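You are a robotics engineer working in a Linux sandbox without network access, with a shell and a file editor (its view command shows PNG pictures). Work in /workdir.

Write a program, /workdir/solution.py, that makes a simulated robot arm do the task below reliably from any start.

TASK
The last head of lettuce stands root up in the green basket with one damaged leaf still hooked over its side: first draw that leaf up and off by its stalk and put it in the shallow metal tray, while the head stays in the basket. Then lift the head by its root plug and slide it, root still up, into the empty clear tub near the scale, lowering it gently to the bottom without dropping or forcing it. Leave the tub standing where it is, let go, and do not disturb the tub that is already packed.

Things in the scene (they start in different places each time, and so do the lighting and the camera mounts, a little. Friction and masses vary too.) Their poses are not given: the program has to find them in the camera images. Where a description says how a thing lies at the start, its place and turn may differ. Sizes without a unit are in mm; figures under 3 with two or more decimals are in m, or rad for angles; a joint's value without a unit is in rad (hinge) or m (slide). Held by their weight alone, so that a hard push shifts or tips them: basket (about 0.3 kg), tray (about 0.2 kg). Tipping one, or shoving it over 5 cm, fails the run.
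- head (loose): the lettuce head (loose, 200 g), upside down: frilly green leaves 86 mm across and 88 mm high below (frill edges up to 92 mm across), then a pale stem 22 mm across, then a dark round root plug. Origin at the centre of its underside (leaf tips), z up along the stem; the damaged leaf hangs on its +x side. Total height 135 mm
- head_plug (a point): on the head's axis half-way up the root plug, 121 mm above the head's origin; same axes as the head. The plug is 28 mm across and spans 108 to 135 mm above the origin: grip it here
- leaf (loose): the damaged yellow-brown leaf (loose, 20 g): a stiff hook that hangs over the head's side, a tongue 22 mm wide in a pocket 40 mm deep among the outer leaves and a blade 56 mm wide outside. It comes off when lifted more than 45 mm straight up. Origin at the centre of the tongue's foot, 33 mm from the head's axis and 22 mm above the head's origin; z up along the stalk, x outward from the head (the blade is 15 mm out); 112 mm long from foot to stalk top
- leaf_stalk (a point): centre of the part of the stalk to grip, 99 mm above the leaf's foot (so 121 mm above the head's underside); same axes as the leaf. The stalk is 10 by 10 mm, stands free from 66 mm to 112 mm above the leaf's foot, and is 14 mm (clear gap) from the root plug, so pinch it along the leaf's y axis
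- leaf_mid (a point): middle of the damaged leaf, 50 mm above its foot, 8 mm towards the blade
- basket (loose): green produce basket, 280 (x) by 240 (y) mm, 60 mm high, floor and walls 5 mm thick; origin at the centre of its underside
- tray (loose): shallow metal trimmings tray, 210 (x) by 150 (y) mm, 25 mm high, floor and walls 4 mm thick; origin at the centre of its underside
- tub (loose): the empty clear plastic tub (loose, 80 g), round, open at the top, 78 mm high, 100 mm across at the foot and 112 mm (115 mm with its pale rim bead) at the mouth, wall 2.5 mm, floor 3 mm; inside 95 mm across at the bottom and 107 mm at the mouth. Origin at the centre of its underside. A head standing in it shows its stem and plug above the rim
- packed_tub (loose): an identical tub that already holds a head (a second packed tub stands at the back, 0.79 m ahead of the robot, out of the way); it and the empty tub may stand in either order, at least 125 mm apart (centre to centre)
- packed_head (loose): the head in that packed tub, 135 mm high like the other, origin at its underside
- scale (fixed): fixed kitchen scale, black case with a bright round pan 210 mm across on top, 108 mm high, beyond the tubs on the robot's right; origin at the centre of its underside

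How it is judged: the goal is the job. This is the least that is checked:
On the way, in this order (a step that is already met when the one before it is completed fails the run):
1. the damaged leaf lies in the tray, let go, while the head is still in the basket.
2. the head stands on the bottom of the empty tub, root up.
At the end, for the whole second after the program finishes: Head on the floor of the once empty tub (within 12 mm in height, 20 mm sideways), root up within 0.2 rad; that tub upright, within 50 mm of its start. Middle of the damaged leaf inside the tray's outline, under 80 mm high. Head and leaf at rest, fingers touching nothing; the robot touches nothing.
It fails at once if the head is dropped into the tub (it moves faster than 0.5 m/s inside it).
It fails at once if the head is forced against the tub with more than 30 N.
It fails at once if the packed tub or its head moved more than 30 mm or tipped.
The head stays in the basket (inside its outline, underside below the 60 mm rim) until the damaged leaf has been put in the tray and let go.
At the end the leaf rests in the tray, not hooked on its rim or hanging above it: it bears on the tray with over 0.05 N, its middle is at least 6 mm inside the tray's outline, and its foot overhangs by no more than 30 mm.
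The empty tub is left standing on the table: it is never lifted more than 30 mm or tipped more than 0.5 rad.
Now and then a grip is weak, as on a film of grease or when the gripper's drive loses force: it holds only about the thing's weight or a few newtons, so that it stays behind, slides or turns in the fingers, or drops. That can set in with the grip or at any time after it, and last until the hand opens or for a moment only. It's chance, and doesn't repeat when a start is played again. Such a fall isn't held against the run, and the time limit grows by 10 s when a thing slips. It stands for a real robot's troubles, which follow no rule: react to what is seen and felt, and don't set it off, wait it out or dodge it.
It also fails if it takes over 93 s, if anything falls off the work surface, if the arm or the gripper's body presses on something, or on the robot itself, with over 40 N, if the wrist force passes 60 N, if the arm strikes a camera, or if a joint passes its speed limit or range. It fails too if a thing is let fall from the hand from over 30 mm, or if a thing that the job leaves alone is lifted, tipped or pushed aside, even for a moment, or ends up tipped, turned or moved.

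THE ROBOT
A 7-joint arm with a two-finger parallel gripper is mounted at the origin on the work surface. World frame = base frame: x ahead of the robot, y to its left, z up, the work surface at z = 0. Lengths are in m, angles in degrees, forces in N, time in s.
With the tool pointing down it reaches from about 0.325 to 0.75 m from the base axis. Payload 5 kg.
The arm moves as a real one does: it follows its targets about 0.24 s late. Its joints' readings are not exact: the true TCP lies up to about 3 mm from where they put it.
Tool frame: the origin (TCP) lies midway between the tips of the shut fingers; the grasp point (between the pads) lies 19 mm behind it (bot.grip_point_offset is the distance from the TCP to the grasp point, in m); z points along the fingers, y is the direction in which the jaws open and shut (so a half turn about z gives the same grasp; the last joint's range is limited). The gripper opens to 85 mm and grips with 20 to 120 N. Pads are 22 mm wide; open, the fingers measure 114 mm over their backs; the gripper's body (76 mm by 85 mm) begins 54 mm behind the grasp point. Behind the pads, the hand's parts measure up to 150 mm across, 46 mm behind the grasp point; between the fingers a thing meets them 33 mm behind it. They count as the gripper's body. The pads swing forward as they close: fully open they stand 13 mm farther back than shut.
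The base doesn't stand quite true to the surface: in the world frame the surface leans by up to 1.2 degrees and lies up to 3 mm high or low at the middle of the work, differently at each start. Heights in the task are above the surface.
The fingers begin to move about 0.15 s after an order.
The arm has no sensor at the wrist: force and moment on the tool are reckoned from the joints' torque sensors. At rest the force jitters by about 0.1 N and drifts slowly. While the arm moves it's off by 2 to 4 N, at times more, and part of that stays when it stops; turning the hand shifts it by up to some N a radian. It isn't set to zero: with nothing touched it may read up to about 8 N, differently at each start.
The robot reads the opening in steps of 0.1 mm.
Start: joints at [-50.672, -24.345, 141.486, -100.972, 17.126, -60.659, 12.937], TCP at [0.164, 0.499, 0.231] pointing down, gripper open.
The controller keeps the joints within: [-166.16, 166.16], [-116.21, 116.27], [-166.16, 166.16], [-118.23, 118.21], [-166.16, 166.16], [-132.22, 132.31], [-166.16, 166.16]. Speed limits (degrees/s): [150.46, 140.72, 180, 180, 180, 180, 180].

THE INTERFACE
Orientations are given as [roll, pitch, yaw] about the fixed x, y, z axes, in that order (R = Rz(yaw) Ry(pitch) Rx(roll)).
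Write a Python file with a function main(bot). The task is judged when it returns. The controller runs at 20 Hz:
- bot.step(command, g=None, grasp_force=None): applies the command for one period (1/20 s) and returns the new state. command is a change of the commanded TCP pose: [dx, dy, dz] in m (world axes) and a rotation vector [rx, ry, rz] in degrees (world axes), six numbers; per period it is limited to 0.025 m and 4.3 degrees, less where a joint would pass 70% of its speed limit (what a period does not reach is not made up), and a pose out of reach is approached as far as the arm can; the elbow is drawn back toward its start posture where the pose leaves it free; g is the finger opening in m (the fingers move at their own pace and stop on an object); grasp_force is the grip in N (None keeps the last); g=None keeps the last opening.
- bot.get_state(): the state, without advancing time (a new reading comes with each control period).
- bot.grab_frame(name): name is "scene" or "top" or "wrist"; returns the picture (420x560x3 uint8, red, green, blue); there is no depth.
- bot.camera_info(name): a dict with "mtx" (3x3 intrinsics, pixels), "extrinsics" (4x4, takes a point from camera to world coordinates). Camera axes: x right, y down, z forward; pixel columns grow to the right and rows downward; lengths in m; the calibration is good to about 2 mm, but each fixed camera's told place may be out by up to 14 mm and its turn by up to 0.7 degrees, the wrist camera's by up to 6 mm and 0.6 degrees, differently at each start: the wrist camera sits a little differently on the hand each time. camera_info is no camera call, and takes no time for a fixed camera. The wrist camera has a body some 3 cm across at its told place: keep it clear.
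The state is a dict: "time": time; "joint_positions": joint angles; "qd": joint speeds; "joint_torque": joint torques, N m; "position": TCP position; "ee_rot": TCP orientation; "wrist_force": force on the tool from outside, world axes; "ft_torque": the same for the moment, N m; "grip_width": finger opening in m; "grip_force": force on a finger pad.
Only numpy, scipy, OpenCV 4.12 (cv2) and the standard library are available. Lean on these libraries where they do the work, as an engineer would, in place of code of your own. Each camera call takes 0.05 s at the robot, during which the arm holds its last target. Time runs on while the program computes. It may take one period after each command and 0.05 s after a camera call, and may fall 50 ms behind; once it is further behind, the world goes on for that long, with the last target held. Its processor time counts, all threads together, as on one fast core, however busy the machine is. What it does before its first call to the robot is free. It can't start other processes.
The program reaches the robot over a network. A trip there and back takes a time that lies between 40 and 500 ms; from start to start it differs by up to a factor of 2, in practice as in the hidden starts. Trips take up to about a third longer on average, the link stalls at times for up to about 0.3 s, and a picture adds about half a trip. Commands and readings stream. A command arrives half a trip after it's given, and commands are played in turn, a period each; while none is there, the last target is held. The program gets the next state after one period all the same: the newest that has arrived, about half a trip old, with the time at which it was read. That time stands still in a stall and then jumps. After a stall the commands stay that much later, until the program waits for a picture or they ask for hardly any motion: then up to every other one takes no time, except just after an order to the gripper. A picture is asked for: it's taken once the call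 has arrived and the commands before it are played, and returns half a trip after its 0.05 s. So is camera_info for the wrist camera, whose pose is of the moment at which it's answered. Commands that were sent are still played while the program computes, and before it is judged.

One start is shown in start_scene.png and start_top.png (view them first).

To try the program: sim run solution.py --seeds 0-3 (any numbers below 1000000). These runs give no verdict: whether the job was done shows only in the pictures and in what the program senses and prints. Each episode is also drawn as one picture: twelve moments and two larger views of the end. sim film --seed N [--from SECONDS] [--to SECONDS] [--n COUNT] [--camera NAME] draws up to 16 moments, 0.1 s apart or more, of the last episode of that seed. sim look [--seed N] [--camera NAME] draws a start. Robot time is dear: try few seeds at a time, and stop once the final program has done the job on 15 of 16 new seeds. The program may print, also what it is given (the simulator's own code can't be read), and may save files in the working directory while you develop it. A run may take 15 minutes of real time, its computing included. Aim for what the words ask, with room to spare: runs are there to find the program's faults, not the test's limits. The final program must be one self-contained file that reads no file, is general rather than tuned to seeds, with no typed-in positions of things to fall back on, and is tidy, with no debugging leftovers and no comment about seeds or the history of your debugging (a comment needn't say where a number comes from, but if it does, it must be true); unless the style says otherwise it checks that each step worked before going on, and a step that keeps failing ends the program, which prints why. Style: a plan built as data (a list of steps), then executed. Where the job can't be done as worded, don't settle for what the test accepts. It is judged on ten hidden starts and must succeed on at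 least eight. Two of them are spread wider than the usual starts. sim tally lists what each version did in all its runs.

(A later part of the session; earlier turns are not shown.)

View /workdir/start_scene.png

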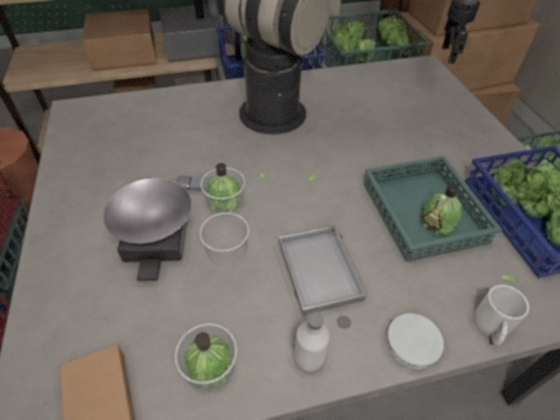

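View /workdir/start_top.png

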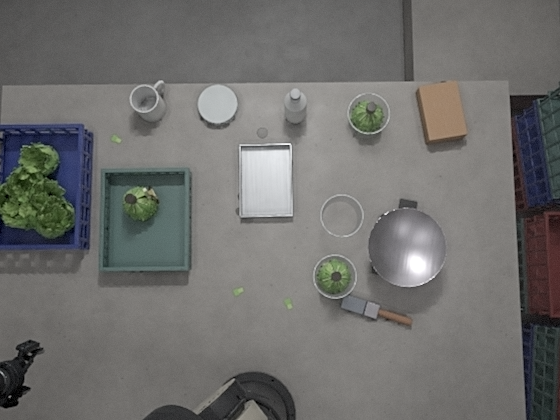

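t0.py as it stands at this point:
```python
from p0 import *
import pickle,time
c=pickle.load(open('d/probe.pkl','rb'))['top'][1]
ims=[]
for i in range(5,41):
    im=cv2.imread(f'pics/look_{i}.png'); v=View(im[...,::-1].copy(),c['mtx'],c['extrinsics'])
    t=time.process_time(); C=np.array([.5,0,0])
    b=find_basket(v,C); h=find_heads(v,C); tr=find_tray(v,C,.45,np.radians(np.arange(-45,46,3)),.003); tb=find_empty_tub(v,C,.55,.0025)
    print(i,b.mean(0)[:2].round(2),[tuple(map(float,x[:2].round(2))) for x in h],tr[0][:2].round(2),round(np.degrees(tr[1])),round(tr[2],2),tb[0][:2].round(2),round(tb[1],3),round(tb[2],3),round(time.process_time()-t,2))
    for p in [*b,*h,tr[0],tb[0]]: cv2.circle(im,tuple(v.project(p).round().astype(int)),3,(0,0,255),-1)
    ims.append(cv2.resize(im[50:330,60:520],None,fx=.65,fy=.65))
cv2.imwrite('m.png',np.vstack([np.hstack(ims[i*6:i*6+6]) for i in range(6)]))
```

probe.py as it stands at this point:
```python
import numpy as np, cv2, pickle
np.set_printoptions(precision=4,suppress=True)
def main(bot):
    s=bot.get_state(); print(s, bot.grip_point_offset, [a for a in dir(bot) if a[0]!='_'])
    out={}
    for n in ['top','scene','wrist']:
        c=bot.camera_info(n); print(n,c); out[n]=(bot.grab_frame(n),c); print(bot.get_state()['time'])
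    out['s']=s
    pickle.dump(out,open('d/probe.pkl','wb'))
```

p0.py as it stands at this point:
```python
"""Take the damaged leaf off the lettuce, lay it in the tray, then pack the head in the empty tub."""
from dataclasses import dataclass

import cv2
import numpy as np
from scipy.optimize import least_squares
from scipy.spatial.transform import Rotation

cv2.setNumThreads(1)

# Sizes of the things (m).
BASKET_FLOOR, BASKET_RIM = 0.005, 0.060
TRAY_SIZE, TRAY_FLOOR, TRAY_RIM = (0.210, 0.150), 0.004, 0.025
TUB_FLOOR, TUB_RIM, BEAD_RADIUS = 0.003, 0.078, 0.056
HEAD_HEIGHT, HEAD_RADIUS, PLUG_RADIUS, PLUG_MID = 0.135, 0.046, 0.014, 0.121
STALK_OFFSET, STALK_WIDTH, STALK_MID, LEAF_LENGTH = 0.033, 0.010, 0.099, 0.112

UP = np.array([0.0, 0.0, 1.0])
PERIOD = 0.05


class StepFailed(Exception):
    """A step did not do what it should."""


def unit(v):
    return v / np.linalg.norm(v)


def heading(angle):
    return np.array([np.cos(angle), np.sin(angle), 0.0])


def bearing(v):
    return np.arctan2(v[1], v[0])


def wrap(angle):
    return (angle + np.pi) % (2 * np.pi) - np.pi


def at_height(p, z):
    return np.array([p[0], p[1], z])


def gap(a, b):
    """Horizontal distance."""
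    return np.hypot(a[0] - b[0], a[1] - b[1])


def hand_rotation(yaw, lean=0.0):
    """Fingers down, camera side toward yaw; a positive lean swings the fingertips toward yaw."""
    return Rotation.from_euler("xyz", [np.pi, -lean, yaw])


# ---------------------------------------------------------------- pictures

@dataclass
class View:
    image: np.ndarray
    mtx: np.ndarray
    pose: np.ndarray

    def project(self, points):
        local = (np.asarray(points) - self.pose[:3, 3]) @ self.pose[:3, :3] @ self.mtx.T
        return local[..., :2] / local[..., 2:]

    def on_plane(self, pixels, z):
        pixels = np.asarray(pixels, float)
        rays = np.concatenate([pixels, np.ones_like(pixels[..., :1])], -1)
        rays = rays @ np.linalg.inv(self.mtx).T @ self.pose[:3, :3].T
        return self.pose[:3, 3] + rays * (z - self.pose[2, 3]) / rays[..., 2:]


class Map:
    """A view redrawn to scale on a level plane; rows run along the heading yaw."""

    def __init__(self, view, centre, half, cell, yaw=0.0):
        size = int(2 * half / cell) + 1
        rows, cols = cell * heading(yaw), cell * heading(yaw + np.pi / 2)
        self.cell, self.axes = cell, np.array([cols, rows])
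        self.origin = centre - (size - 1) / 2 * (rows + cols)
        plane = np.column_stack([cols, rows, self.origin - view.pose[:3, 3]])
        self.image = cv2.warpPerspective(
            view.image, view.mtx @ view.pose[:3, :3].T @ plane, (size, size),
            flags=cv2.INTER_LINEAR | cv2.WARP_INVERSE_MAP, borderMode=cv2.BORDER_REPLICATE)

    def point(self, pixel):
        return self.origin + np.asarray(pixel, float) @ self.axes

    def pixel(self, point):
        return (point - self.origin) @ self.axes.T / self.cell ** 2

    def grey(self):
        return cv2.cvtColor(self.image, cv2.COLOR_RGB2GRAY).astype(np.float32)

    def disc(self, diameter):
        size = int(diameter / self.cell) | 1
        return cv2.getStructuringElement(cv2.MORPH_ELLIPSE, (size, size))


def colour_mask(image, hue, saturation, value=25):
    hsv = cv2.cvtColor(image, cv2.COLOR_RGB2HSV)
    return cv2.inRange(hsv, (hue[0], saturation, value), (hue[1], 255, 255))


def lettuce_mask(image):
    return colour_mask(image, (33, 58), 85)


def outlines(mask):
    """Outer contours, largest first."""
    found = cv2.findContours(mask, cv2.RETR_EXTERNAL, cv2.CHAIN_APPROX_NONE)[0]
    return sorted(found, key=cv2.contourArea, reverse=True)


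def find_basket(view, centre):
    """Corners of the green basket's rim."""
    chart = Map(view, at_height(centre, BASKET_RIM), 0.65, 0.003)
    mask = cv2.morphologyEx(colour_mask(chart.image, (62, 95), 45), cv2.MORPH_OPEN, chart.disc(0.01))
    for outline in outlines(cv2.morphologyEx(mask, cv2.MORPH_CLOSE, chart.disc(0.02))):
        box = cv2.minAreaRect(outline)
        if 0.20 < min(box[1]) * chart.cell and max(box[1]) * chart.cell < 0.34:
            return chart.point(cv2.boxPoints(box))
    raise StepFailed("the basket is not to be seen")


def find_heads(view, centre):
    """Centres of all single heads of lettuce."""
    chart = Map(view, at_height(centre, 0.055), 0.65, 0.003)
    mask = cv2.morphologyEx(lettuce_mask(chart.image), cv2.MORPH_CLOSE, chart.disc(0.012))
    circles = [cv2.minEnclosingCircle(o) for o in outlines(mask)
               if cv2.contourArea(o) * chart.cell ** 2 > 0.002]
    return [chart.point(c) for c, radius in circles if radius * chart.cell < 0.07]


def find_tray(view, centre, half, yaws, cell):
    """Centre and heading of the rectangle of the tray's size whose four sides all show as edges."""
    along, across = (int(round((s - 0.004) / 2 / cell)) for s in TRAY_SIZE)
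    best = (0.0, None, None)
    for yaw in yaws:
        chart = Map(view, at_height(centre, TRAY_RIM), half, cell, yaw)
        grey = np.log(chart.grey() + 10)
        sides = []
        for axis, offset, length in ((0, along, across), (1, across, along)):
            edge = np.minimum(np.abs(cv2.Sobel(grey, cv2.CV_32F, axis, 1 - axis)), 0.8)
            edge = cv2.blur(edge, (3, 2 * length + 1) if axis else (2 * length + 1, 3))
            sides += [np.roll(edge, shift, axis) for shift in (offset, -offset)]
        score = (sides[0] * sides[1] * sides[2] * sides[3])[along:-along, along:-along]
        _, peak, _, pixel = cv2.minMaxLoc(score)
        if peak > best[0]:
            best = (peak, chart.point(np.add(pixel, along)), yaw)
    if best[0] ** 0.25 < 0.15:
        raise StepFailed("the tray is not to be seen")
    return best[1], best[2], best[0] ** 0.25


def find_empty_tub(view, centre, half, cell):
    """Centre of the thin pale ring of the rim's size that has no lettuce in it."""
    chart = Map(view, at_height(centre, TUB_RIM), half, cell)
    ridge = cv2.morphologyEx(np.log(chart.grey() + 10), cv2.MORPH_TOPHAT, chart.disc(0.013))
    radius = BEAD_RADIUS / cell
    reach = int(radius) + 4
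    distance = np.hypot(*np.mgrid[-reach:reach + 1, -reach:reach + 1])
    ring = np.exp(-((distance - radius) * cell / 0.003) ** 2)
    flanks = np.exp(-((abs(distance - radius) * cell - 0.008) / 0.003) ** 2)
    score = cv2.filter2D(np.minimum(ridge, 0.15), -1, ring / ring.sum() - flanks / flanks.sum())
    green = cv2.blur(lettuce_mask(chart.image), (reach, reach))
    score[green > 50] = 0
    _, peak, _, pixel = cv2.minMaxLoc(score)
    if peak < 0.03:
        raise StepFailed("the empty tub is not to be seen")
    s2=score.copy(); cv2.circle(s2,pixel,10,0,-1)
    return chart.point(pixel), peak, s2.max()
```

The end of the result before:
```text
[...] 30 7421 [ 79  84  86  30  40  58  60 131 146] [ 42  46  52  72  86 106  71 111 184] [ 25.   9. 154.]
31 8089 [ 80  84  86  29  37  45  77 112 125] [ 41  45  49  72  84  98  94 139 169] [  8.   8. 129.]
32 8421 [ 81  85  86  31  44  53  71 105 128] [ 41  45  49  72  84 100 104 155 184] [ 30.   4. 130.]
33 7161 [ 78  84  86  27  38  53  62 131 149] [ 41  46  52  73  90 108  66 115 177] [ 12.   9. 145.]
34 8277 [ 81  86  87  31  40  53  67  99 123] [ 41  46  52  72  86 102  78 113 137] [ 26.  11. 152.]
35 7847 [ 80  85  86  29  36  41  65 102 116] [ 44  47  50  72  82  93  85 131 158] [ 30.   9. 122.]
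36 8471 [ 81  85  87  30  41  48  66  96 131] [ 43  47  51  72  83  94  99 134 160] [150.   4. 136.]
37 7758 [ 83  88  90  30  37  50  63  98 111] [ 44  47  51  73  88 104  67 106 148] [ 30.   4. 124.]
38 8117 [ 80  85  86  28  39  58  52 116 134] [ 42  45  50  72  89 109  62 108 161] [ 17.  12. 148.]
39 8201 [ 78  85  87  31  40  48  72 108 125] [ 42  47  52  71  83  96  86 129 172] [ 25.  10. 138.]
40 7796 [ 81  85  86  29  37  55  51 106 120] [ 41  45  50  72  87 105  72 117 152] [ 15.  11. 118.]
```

```bash
cd /workdir; sed -i 's/(33, 58), 85)/(33, 60), 50)/; s/colour_mask(chart.image, (62, 95), 45)/colour_mask(cv2.blur(chart.image, (3, 3)), (68, 98), 20)/' p0.py; python3 t0.py
```

View /workdir/m.png

```text
5 [0.56 0.28] [(0.56, 0.26), (0.41, -0.23), (0.74, -0.31)] [ 0.63 -0.06] 3 0.62 [ 0.52 -0.36] 0.115 0.027 0.05
6 [0.66 0.22] [(0.61, 0.21), (0.46, -0.26), (0.8, -0.3)] [ 0.55 -0.04] 3 0.6 [ 0.61 -0.25] 0.117 0.028 0.05
7 [0.52 0.13] [(0.58, 0.13), (0.51, -0.3), (0.79, -0.27)] [ 0.52 -0.13] 3 0.59 [ 0.7  -0.15] 0.108 0.035 0.05
8 [0.58 0.12] [(0.57, 0.16), (0.67, -0.28), (0.79, -0.34)] [ 0.47 -0.15] -3 0.65 [ 0.39 -0.32] 0.103 0.023 0.05
9 [0.48 0.26] [(0.53, 0.24), (0.4, -0.3), (0.77, -0.33)] [0.53 0.03] 0 0.61 [ 0.55 -0.32] 0.116 0.036 0.05
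10 [0.59 0.18] [(0.61, 0.22), (0.45, -0.25), (0.76, -0.32)] [ 0.51 -0.07] 6 0.6 [ 0.67 -0.2 ] 0.118 0.031 0.05
11 [0.65 0.14] [(0.64, 0.12), (0.48, -0.29), (0.77, -0.28)] [ 0.54 -0.09] 3 0.57 [ 0.62 -0.26] 0.109 0.028 0.05
12 [0.61 0.21] [(0.58, 0.24), (0.61, -0.25), (0.82, -0.33)] [ 0.42 -0.14] -3 0.68 [ 0.34 -0.31] 0.117 0.024 0.05
13 [0.61 0.21] [(0.6, 0.18), (0.4, -0.24), (0.8, -0.28)] [ 0.52 -0.08] -3 0.65 [ 0.68 -0.23] 0.113 0.026 0.05
14 [0.52 0.25] [(0.38, -0.13), (0.78, -0.34), (0.48, 0.28)] [ 0.58 -0.08] 3 0.65 [ 0.56 -0.25] 0.117 0.029 0.05
15 [0.53 0.14] [(0.55, 0.14), (0.42, -0.29), (0.78, -0.32)] [ 0.46 -0.12] -3 0.68 [ 0.62 -0.28] 0.095 0.023 0.05
16 [0.66 0.24] [(0.67, 0.21), (0.33, -0.24), (0.77, -0.31)] [ 0.65 -0.02] -6 0.68 [ 0.53 -0.19] 0.11 0.024 0.05
17 [0.49 0.18] [(0.51, 0.14), (0.61, -0.32), (0.77, -0.3)] [ 0.57 -0.15] 6 0.59 [ 0.37 -0.34] 0.083 0.025 0.05
18 [0.62 0.22] [(0.59, 0.21), (0.39, -0.27), (0.83, -0.34)] [ 0.59 -0.06] 0 0.63 [ 0.6  -0.23] 0.109 0.034 0.05
19 [0.45 0.12] [(0.5, 0.11), (0.43, -0.22), (0.78, -0.36)] [ 0.69 -0.13] 3 0.63 [ 0.6  -0.33] 0.11 0.024 0.05
20 [0.51 0.26] [(0.49, 0.27), (0.65, -0.19), (0.81, -0.31)] [ 0.47 -0.  ] 3 0.61 [ 0.46 -0.18] 0.115 0.032 0.05
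21 [0.49 0.14] [(0.48, 0.11), (0.37, -0.13), (0.78, -0.28)] [ 0.6  -0.09] -3 0.67 [ 0.58 -0.27] 0.118 0.026 0.05
22 [0.58 0.15] [(0.6, 0.18), (0.44, -0.27), (0.8, -0.3)] [ 0.42 -0.12] 3 0.66 [ 0.61 -0.23] 0.099 0.026 0.05
23 [0.56 0.21] [(0.55, 0.25), (0.62, -0.24), (0.81, -0.32)] [ 0.47 -0.09] -3 0.69 [ 0.36 -0.31] 0.1 0.025 0.05
24 [0.48 0.26] [(0.5, 0.28), (0.46, -0.23), (0.81, -0.32)] [ 0.65 -0.01] -3 0.67 [ 0.6  -0.23] 0.111 0.023 0.05
25 [0.48 0.12] [(0.49, 0.12), (0.45, -0.31), (0.77, -0.34)] [ 0.42 -0.13] 3 0.62 [ 0.66 -0.24] 0.118 0.025 0.05
26 [0.49 0.3 ] [(0.45, 0.27), (0.66, -0.3), (0.81, -0.27)] [ 0.58 -0.04] -3 0.65 [ 0.52 -0.24] 0.115 0.027 0.05
27 [0.61 0.26] [(0.65, 0.26), (0.39, -0.28), (0.82, -0.34)] [ 0.46 -0.02] -6 0.56 [ 0.63 -0.14] 0.116 0.036 0.05
28 [0.51 0.13] [(0.56, 0.15), (0.47, -0.31), (0.84, -0.29)] [ 0.5  -0.14] -3 0.59 [ 0.68 -0.23] 0.111 0.027 0.05
29 [0.46 0.28] [(0.42, 0.27), (0.42, -0.28), (0.74, -0.31)] [0.49 0.03] 3 0.67 [ 0.58 -0.23] 0.116 0.032 0.05
30 [0.44 0.22] [(0.4, 0.18), (0.61, -0.23), (0.83, -0.31)] [ 0.43 -0.08] 3 0.69 [ 0.34 -0.31] 0.108 0.043 0.05
31 [0.47 0.22] [(0.41, -0.26), (0.49, 0.24), (0.77, -0.32)] [ 0.45 -0.03] 0 0.63 [ 0.58 -0.2 ] 0.115 0.026 0.05
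32 [0.51 0.21] [(0.53, 0.17), (0.63, -0.31), (0.78, -0.31)] [ 0.6  -0.12] -3 0.7 [ 0.4  -0.26] 0.123 0.027 0.05
33 [0.63 0.21] [(0.65, 0.24), (0.57, -0.32), (0.85, -0.3)] [ 0.65 -0.14] -3 0.59 [ 0.46 -0.17] 0.109 0.025 0.05
34 [0.46 0.13] [(0.47, 0.12), (0.64, -0.29), (0.79, -0.3)] [ 0.53 -0.1 ] -6 0.6 [ 0.39 -0.26] 0.103 0.036 0.05
35 [0.53 0.17] [(0.53, 0.19), (0.48, -0.22), (0.78, -0.33)] [ 0.48 -0.06] 3 0.65 [ 0.62 -0.28] 0.105 0.031 0.05
36 [0.48 0.23] [(0.48, 0.25), (0.39, -0.27), (0.82, -0.31)] [ 0.64 -0.04] 6 0.58 [ 0.6  -0.21] 0.108 0.028 0.05
37 [0.51 0.31] [(0.54, 0.31), (0.41, -0.24), (0.82, -0.26)] [ 0.43 -0.09] -3 0.61 [ 0.56 -0.29] 0.11 0.036 0.05
38 [0.62 0.29] [(0.59, 0.27), (0.81, -0.29), (0.74, -0.41)] [ 0.57 -0.15] 3 0.57 [ 0.52 -0.38] 0.103 0.028 0.05
39 [0.5  0.14] [(0.55, 0.1), (0.58, -0.27), (0.83, -0.35)] [ 0.51 -0.08] -3 0.66 [ 0.41 -0.29] 0.111 0.029 0.05
40 [0.59 0.2 ] [(0.6, 0.21), (0.64, -0.32), (0.79, -0.26)] [ 0.64 -0.04] -3 0.74 [ 0.52 -0.25] 0.12 0.028 0.05
```

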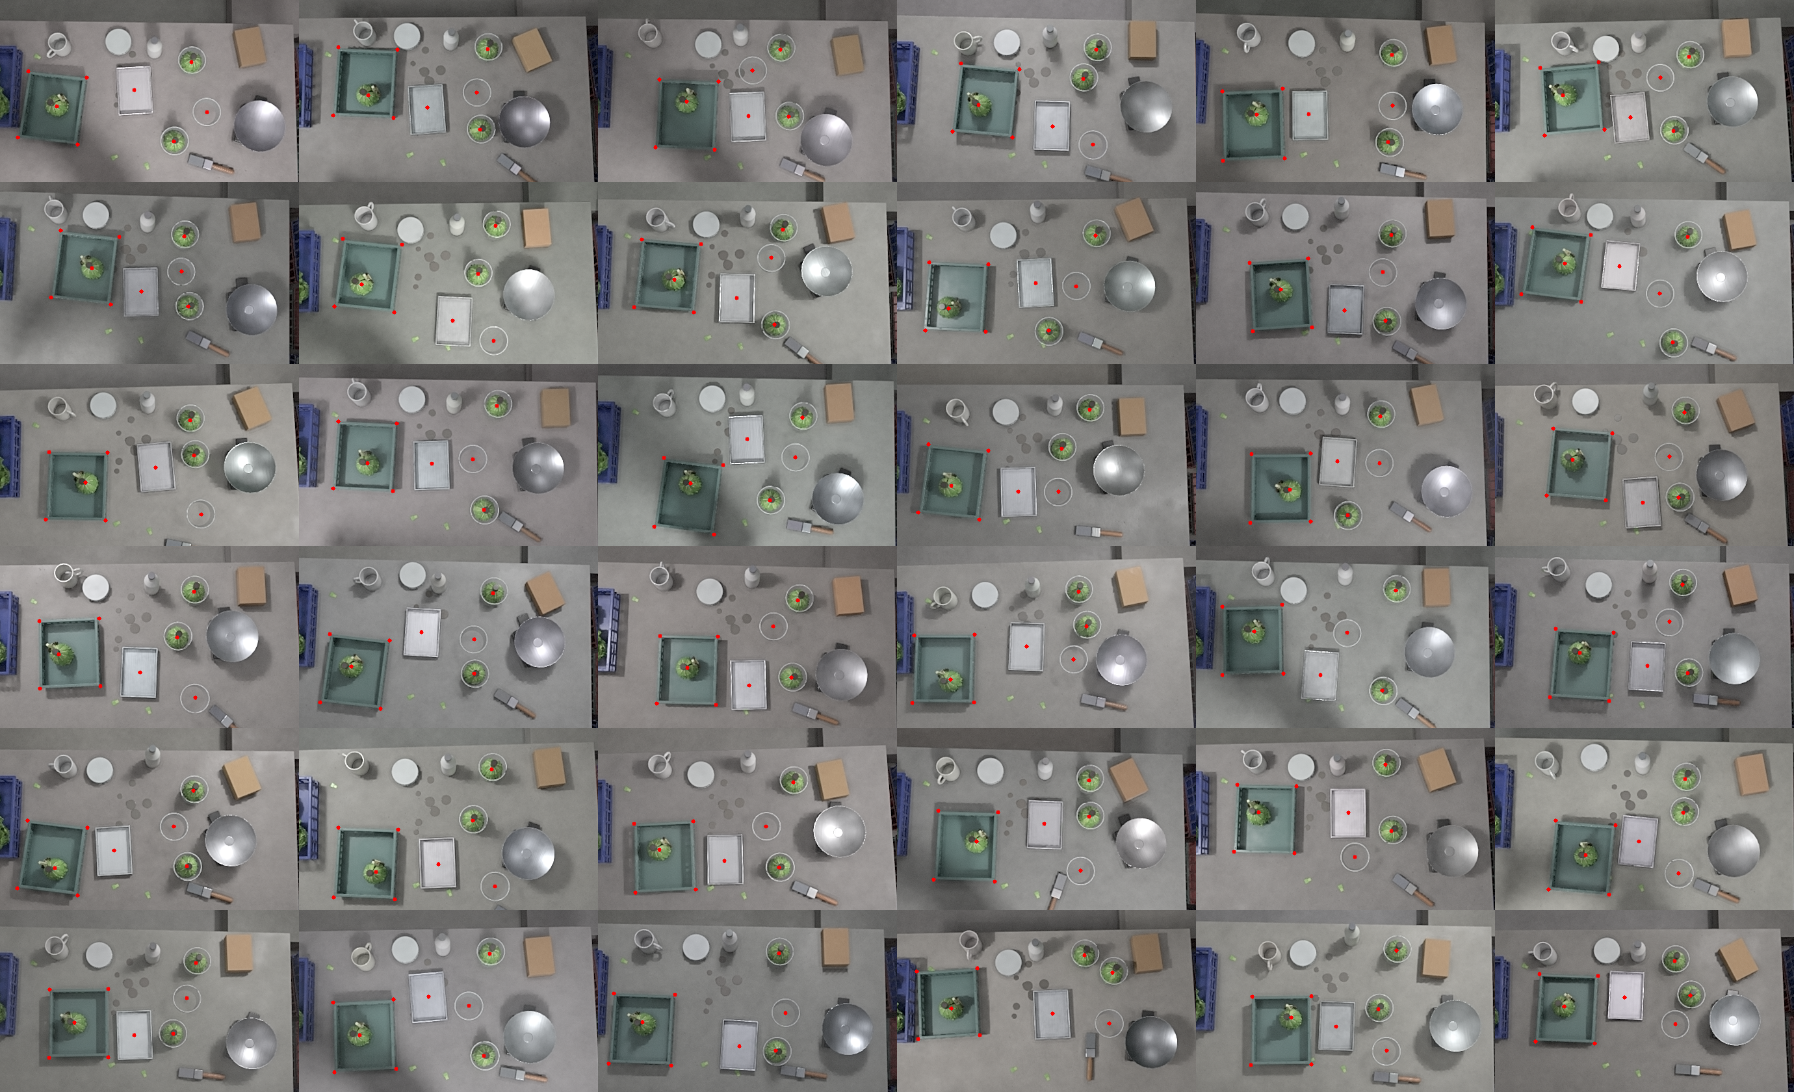

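```bash
cd /workdir; sed -i 's/return best\[1\], best\[2\], best\[0\] \*\* 0.25/return best[1], best[2]/; /s2=score/d; s/return chart.point(pixel), peak, s2.max()/return chart.point(pixel)/; s/if peak < 0.03:/if peak < 0.045:/' p0.py
cat > p1.py <<'E'


# ---------------------------------------------------------------- the arm

class Arm:
    """Smooth TCP moves, the gripper and the cameras."""

    def __init__(self, bot):
        self.bot = bot
        self.state = bot.get_state()
        self.target, self.target_rotation = self.position, self.rotation
        told = bot.camera_info("wrist")
        self.wrist_mtx = np.array(told["mtx"])
        self.mount = np.linalg.inv(self.pose) @ told["extrinsics"]

    @property
    def position(self):
        return np.array(self.state["position"])

    @property
    def rotation(self):
        return Rotation.from_euler("xyz", self.state["ee_rot"], degrees=True)

    @property
    def pose(self):
        return rigid(self.rotation, self.position)

    def tick(self, position=None, rotation=None, **grip):
        command = np.zeros(6)
        if position is not None:
            command[:3], self.target = position - self.target, position
        if rotation is not None:
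            command[3:] = (rotation * self.target_rotation.inv()).as_rotvec(degrees=True)
            self.target_rotation = rotation
        self.state = self.bot.step(command, **grip)

    def wait(self, seconds):
        for _ in range(round(seconds / PERIOD)):
            self.tick()

    def glide(self, position, rotation=None, speed=0.4, rate=80.0):
        start, start_rotation = self.target, self.target_rotation
        turn = np.zeros(3) if rotation is None else (rotation * start_rotation.inv()).as_rotvec()
        distance, angle = np.linalg.norm(position - start), np.degrees(np.linalg.norm(turn))
        seconds = max(np.pi / 2 * max(distance / speed, angle / rate), 2.0 * np.sqrt(distance), 0.2)
        for phase in np.linspace(0, np.pi, int(seconds / PERIOD) + 2)[1:]:
            share = (1 - np.cos(phase)) / 2
            self.tick(start + share * (position - start), Rotation.from_rotvec(share * turn) * start_rotation)

    def look(self, name):
        image = self.bot.grab_frame(name)
        self.state = self.bot.get_state()
        if name == "wrist":
            return View(image, self.wrist_mtx, self.pose @ self.mount)
        told = self.bot.camera_info(name)
        return View(image, np.array(told["mtx"]), np.array(told["extrinsics"]))


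def rigid(rotation, position):
    pose = np.eye(4)
    pose[:3, :3], pose[:3, 3] = rotation.as_matrix(), position
    return pose
E
cat p0.py p1.py > probe.py; cat >> probe.py <<'E'
import pickle,time
def main(bot):
    a=Arm(bot); log=[]; views=[]
    t0=a.tick
    def tick(*x,**k):
        t0(*x,**k); log.append((a.target,a.target_rotation.as_rotvec(),a.state))
    a.tick=tick
    def snap(n,c='wrist'):
        v=a.look(c); views.append((n,v.image,v.mtx,v.pose,a.pose)); return v
    v=snap('top','top'); snap('start'); C=np.array([.5,0,0])
    b=find_basket(v,C); h=min(find_heads(v,C),key=lambda p:gap(p,b.mean(0))); tr,_=find_tray(v,C,.45,np.radians(np.arange(-45,46,3)),.003); tb=find_empty_tub(v,C,.55,.0025)
    def go(n,p,r):
        a.glide(p,r); a.wait(1.2); snap(n); print(n,a.state['time'],((a.position-a.target)*1e3).round(2),np.degrees((a.rotation*a.target_rotation.inv()).magnitude()).round(2),a.state['joint_positions'].round(),a.state['wrist_force'].round(1))
    az=bearing(h)
    go('h0',at_height(h,.19),hand_rotation(az+1.2))
    go('h1',at_height(h,.19),hand_rotation(az))
    go('h2',at_height(h,.19),hand_rotation(az-1.2))
    go('h3',at_height(h,.19)-.04*heading(0),hand_rotation(0))
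    go('h4',at_height(h,.16),hand_rotation(0))
    a.glide(at_height(h,.22))
    go('tray',at_height(tr,.2),hand_rotation(0))
    go('tub',at_height(tb,.2),hand_rotation(0))
    go('tub2',at_height(tb,.2)-.04*heading(0),hand_rotation(0))
    a.glide(at_height(tr,.22),hand_rotation(1.2))
    go('lean',at_height(tr,.22),hand_rotation(1.2,.9))
    a.glide(at_height(tr,.22),hand_rotation(1.2))
    a.glide(at_height(tr,.22),hand_rotation(-1.2))
    a.tick(g=0.0)
    go('lean2',at_height(tr,.22),hand_rotation(-1.2,.9))
    pickle.dump((log,views,a.mount),open('d/p_%d_%d.pkl'%(h[0]*1000,h[1]*1000),'wb'))
E
sim run probe.py --seeds 0-2; ls d
```

```text
seed 0: ran (35.04 s, 0.05 s of it while the program computed)
  peaks (forces smoothed over 0.04 s; joint_speed as a share of its limit): {'wrist_N': 2.28, 'joint_speed': 0.7}
  printed:
    h0 4.825 [ 0.08 -0.2   0.19] 0.04 [-133.  -46.  153.  -71.   21.  -68.  -59.] [ 0.3  2.9 -4.7]
    h1 7.725 [0.03 0.08 0.17] 0.03 [-130.  -48.  144.  -71.   28.  -69.    5.] [ 7.1 -1.4 -4.8]
    h2 10.675 [-0.    0.16  0.17] 0.02 [-130.  -49.  142.  -70.   30.  -70.   72.] [  4.3 -10.   -3.6]
    h3 13.4167 [0.34 0.16 0.16] 0.07 [-130.  -39.  155.  -82.   17.  -63.   22.] [ 7.2 -3.1 -3.9]
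    h4 15.4583 [0.13 0.15 0.45] 0.06 [-134.  -47.  155.  -73.   20.  -64.   19.] [ 6.6 -3.5 -4. ]
    tray 18.575 [0.26 0.07 0.15] 0.05 [-149.  -35.  150.  -89.   19.  -61.   -4.] [ 7.4 -2.8 -3.8]
    tub 21.0667 [-12.26  21.38  -1.72] 0.89 [-166.  -64.  117.  -62.   54.  -81.  -38.] [ 6.7 -3.1 -4.2]
    tub2 23.0833 [-12.47  21.15  -2.03] 0.92 [-163.  -61.  115.  -72.   54.  -78.  -44.] [ 7.5 -3.1 -4.8]
    lean 27.1833 [-19.55  30.21  -4.17] 7.03 [-166.  -69.  106.  -88.   99. -109. -132.] [2.1 1.2 0.1]
    lean2 33.65 [-19.71  29.96  -4.55] 7.05 [-101.  -79.  103. -116.   48.  -40.   58.] [ 2.8 -8.1  0.3]
seed 1: ran (36.98 s, 0.05 s of it while the program computed)
  peaks (forces smoothed over 0.04 s; joint_speed as a share of its limit): {'wrist_N': 1.4, 'joint_speed': 0.72}
  printed:
    h0 4.7167 [0.01 0.25 0.21] 0.04 [-111.  -39.  153.  -82.   19.  -63.  -58.] [ 0.4 -0.1 -2. ]
    h1 7.8083 [-0.05  0.31  0.28] 0.06 [-106.  -43.  142.  -82.   28.  -64.    4.] [-3.  -3.5 -0.6]
    h2 10.9833 [-0.05  0.32  0.29] 0.04 [-105.  -45.  139.  -82.   30.  -65.   70.] [-6.  -0.2 -1. ]
    h3 13.7083 [0.2  0.41 0.24] 0.08 [-104.  -35.  150.  -91.   19.  -59.   40.] [-4.6 -2.5 -0.7]
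    h4 15.9167 [0.2  0.27 0.31] 0.08 [-110.  -42.  152.  -84.   21.  -59.   37.] [-5.9 -2.6 -1.8]
    tray 19.7667 [30.57 22.7   8.91] 1.65 [-140.   -8.  166. -118.    4.  -55.   24.] [-4.4 -3.3 -1.4]
    tub 22.6083 [30.32 22.52  8.36] 1.72 [-166.  -51.  134.  -70.   35.  -75.  -30.] [-4.5 -2.5 -0.2]
    tub2 24.775 [30.61 22.76  8.95] 1.65 [-163.  -47.  132.  -79.   35.  -71.  -34.] [-4.9 -2.5 -0.6]
    lean 28.8917 [30.12 22.37  7.57] 8.39 [-165.  -29.  140. -111.   68.  -71. -131.] [-0.1 -4.6 -3.6]
    lean2 35.5333 [27.81 19.62 10.4 ] 15.14 [-122. -113.   45. -118.   81. -104.   14.] [-7.7  3.5 -2.4]
seed 2: ran (35.55 s, 0.05 s of it while the program computed)
  peaks (forces smoothed over 0.04 s; joint_speed as a share of its limit): {'wrist_N': 2.07, 'joint_speed': 0.69}
  printed:
    h0 4.1167 [0.08 0.35 0.3 ] 0.04 [ -92.  -25.  151. -105.   15.  -54.  -52.] [ 0.5 -0.8 -2.2]
    h1 7.2667 [-0.04  0.29  0.27] 0.06 [ -84.  -32.  134. -104.   28.  -56.    3.] [-1.4 -1.5 -3.7]
    h2 10.2917 [-0.05  0.23  0.17] 0.04 [ -82.  -37.  127. -103.   34.  -58.   65.] [-2.8 -1.9 -4. ]
    h3 12.625 [0.02 0.27 0.29] 0.05 [ -76.  -26.  134. -111.   24.  -52.   46.] [-0.8 -2.1 -3.8]
    h4 14.7417 [0.12 0.52 0.39] 0.07 [ -88.  -32.  142. -106.   25.  -50.   42.] [-1.1 -1.1 -3.7]
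    tray 18.2917 [0.01 0.15 0.24] 0.05 [-118.  -19.  138. -114.   16.  -52.   12.] [-1.7 -1.4 -2.9]
    tub 21.3583 [-13.78  19.5   -1.73] 0.86 [-166.  -64.  117.  -62.   54.  -81.  -38.] [-2.1 -1.4 -3.7]
    tub2 23.4917 [-13.88  19.29  -1.71] 0.87 [-163.  -61.  115.  -72.   54.  -78.  -44.] [-2.2 -2.4 -2.7]
    lean 27.5167 [-14.34  19.31  -2.66] 3.39 [-163.  -30.  147. -114.   78.  -66. -132.] [-0.6 -1.7 -4.1]
    lean2 34.1 [-14.69  18.84  -3.12] 0.92 [ -86. -105.   86. -117.   63.  -66.   53.] [-3.  -0.7 -3.6]
seed 0 drawn, picture: /workdir/pics/film_4_0.png
seed 1 drawn, picture: /workdir/pics/film_4_1.png
seed 2 drawn, picture: /workdir/pics/film_4_2.png
3 run
p_420_307.pkl
p_546_283.pkl
p_649_98.pkl
probe.pkl
```

View /workdir/pics/film_4_1.png

```bash
cd /workdir; python3 -c "
import pickle,cv2,numpy as np,glob
rows=[]
for f in sorted(glob.glob('d/p_*')):
    log,views,m=pickle.load(open(f,'rb')); print(m.round(4))
    d={v[0]:v[1][...,::-1] for v in views}
    rows.append(np.vstack([d[k] for k in ['h1','h3','tray','tub']]))
cv2.imwrite('m.png',np.hstack(rows))"
```

View /workdir/m.png

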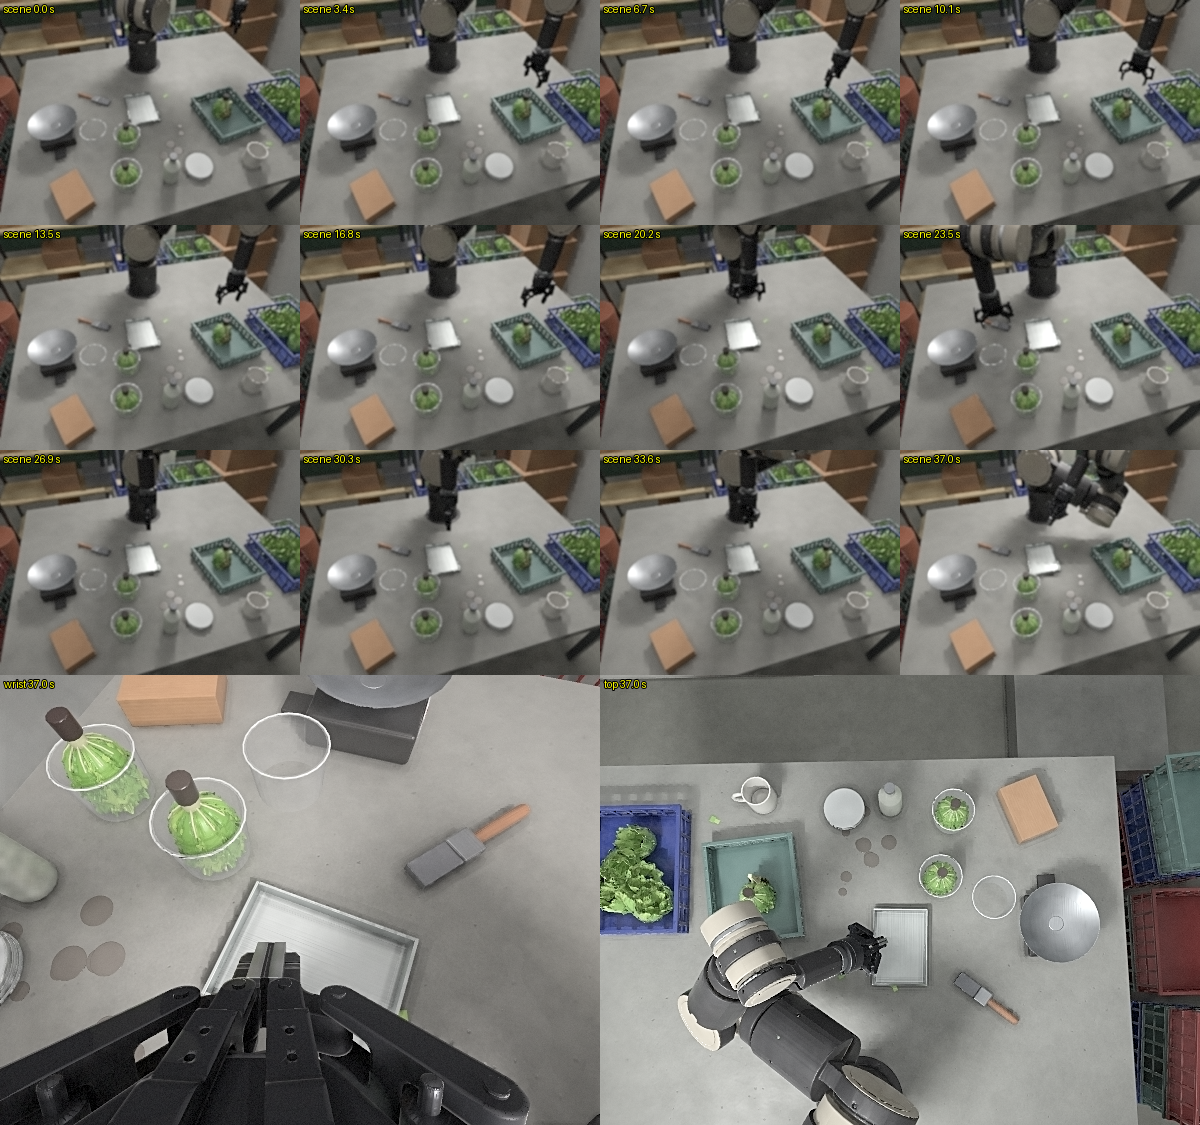

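```text
[[-4.000e-04 -9.641e-01 -2.654e-01  6.760e-02]
 [ 1.000e+00  0.000e+00 -1.400e-03  1.080e-02]
 [ 1.400e-03 -2.654e-01  9.641e-01 -1.423e-01]
 [ 0.000e+00  0.000e+00  0.000e+00  1.000e+00]]
[[-3.000e-04 -9.642e-01 -2.654e-01  6.760e-02]
 [ 1.000e+00  0.000e+00 -1.400e-03  1.080e-02]
 [ 1.400e-03 -2.654e-01  9.642e-01 -1.423e-01]
 [ 0.000e+00  0.000e+00  0.000e+00  1.000e+00]]
[[-3.000e-04 -9.642e-01 -2.653e-01  6.760e-02]
 [ 1.000e+00  1.000e-04 -1.400e-03  1.080e-02]
 [ 1.400e-03 -2.653e-01  9.642e-01 -1.423e-01]
 [ 0.000e+00  0.000e+00  0.000e+00  1.000e+00]]
```

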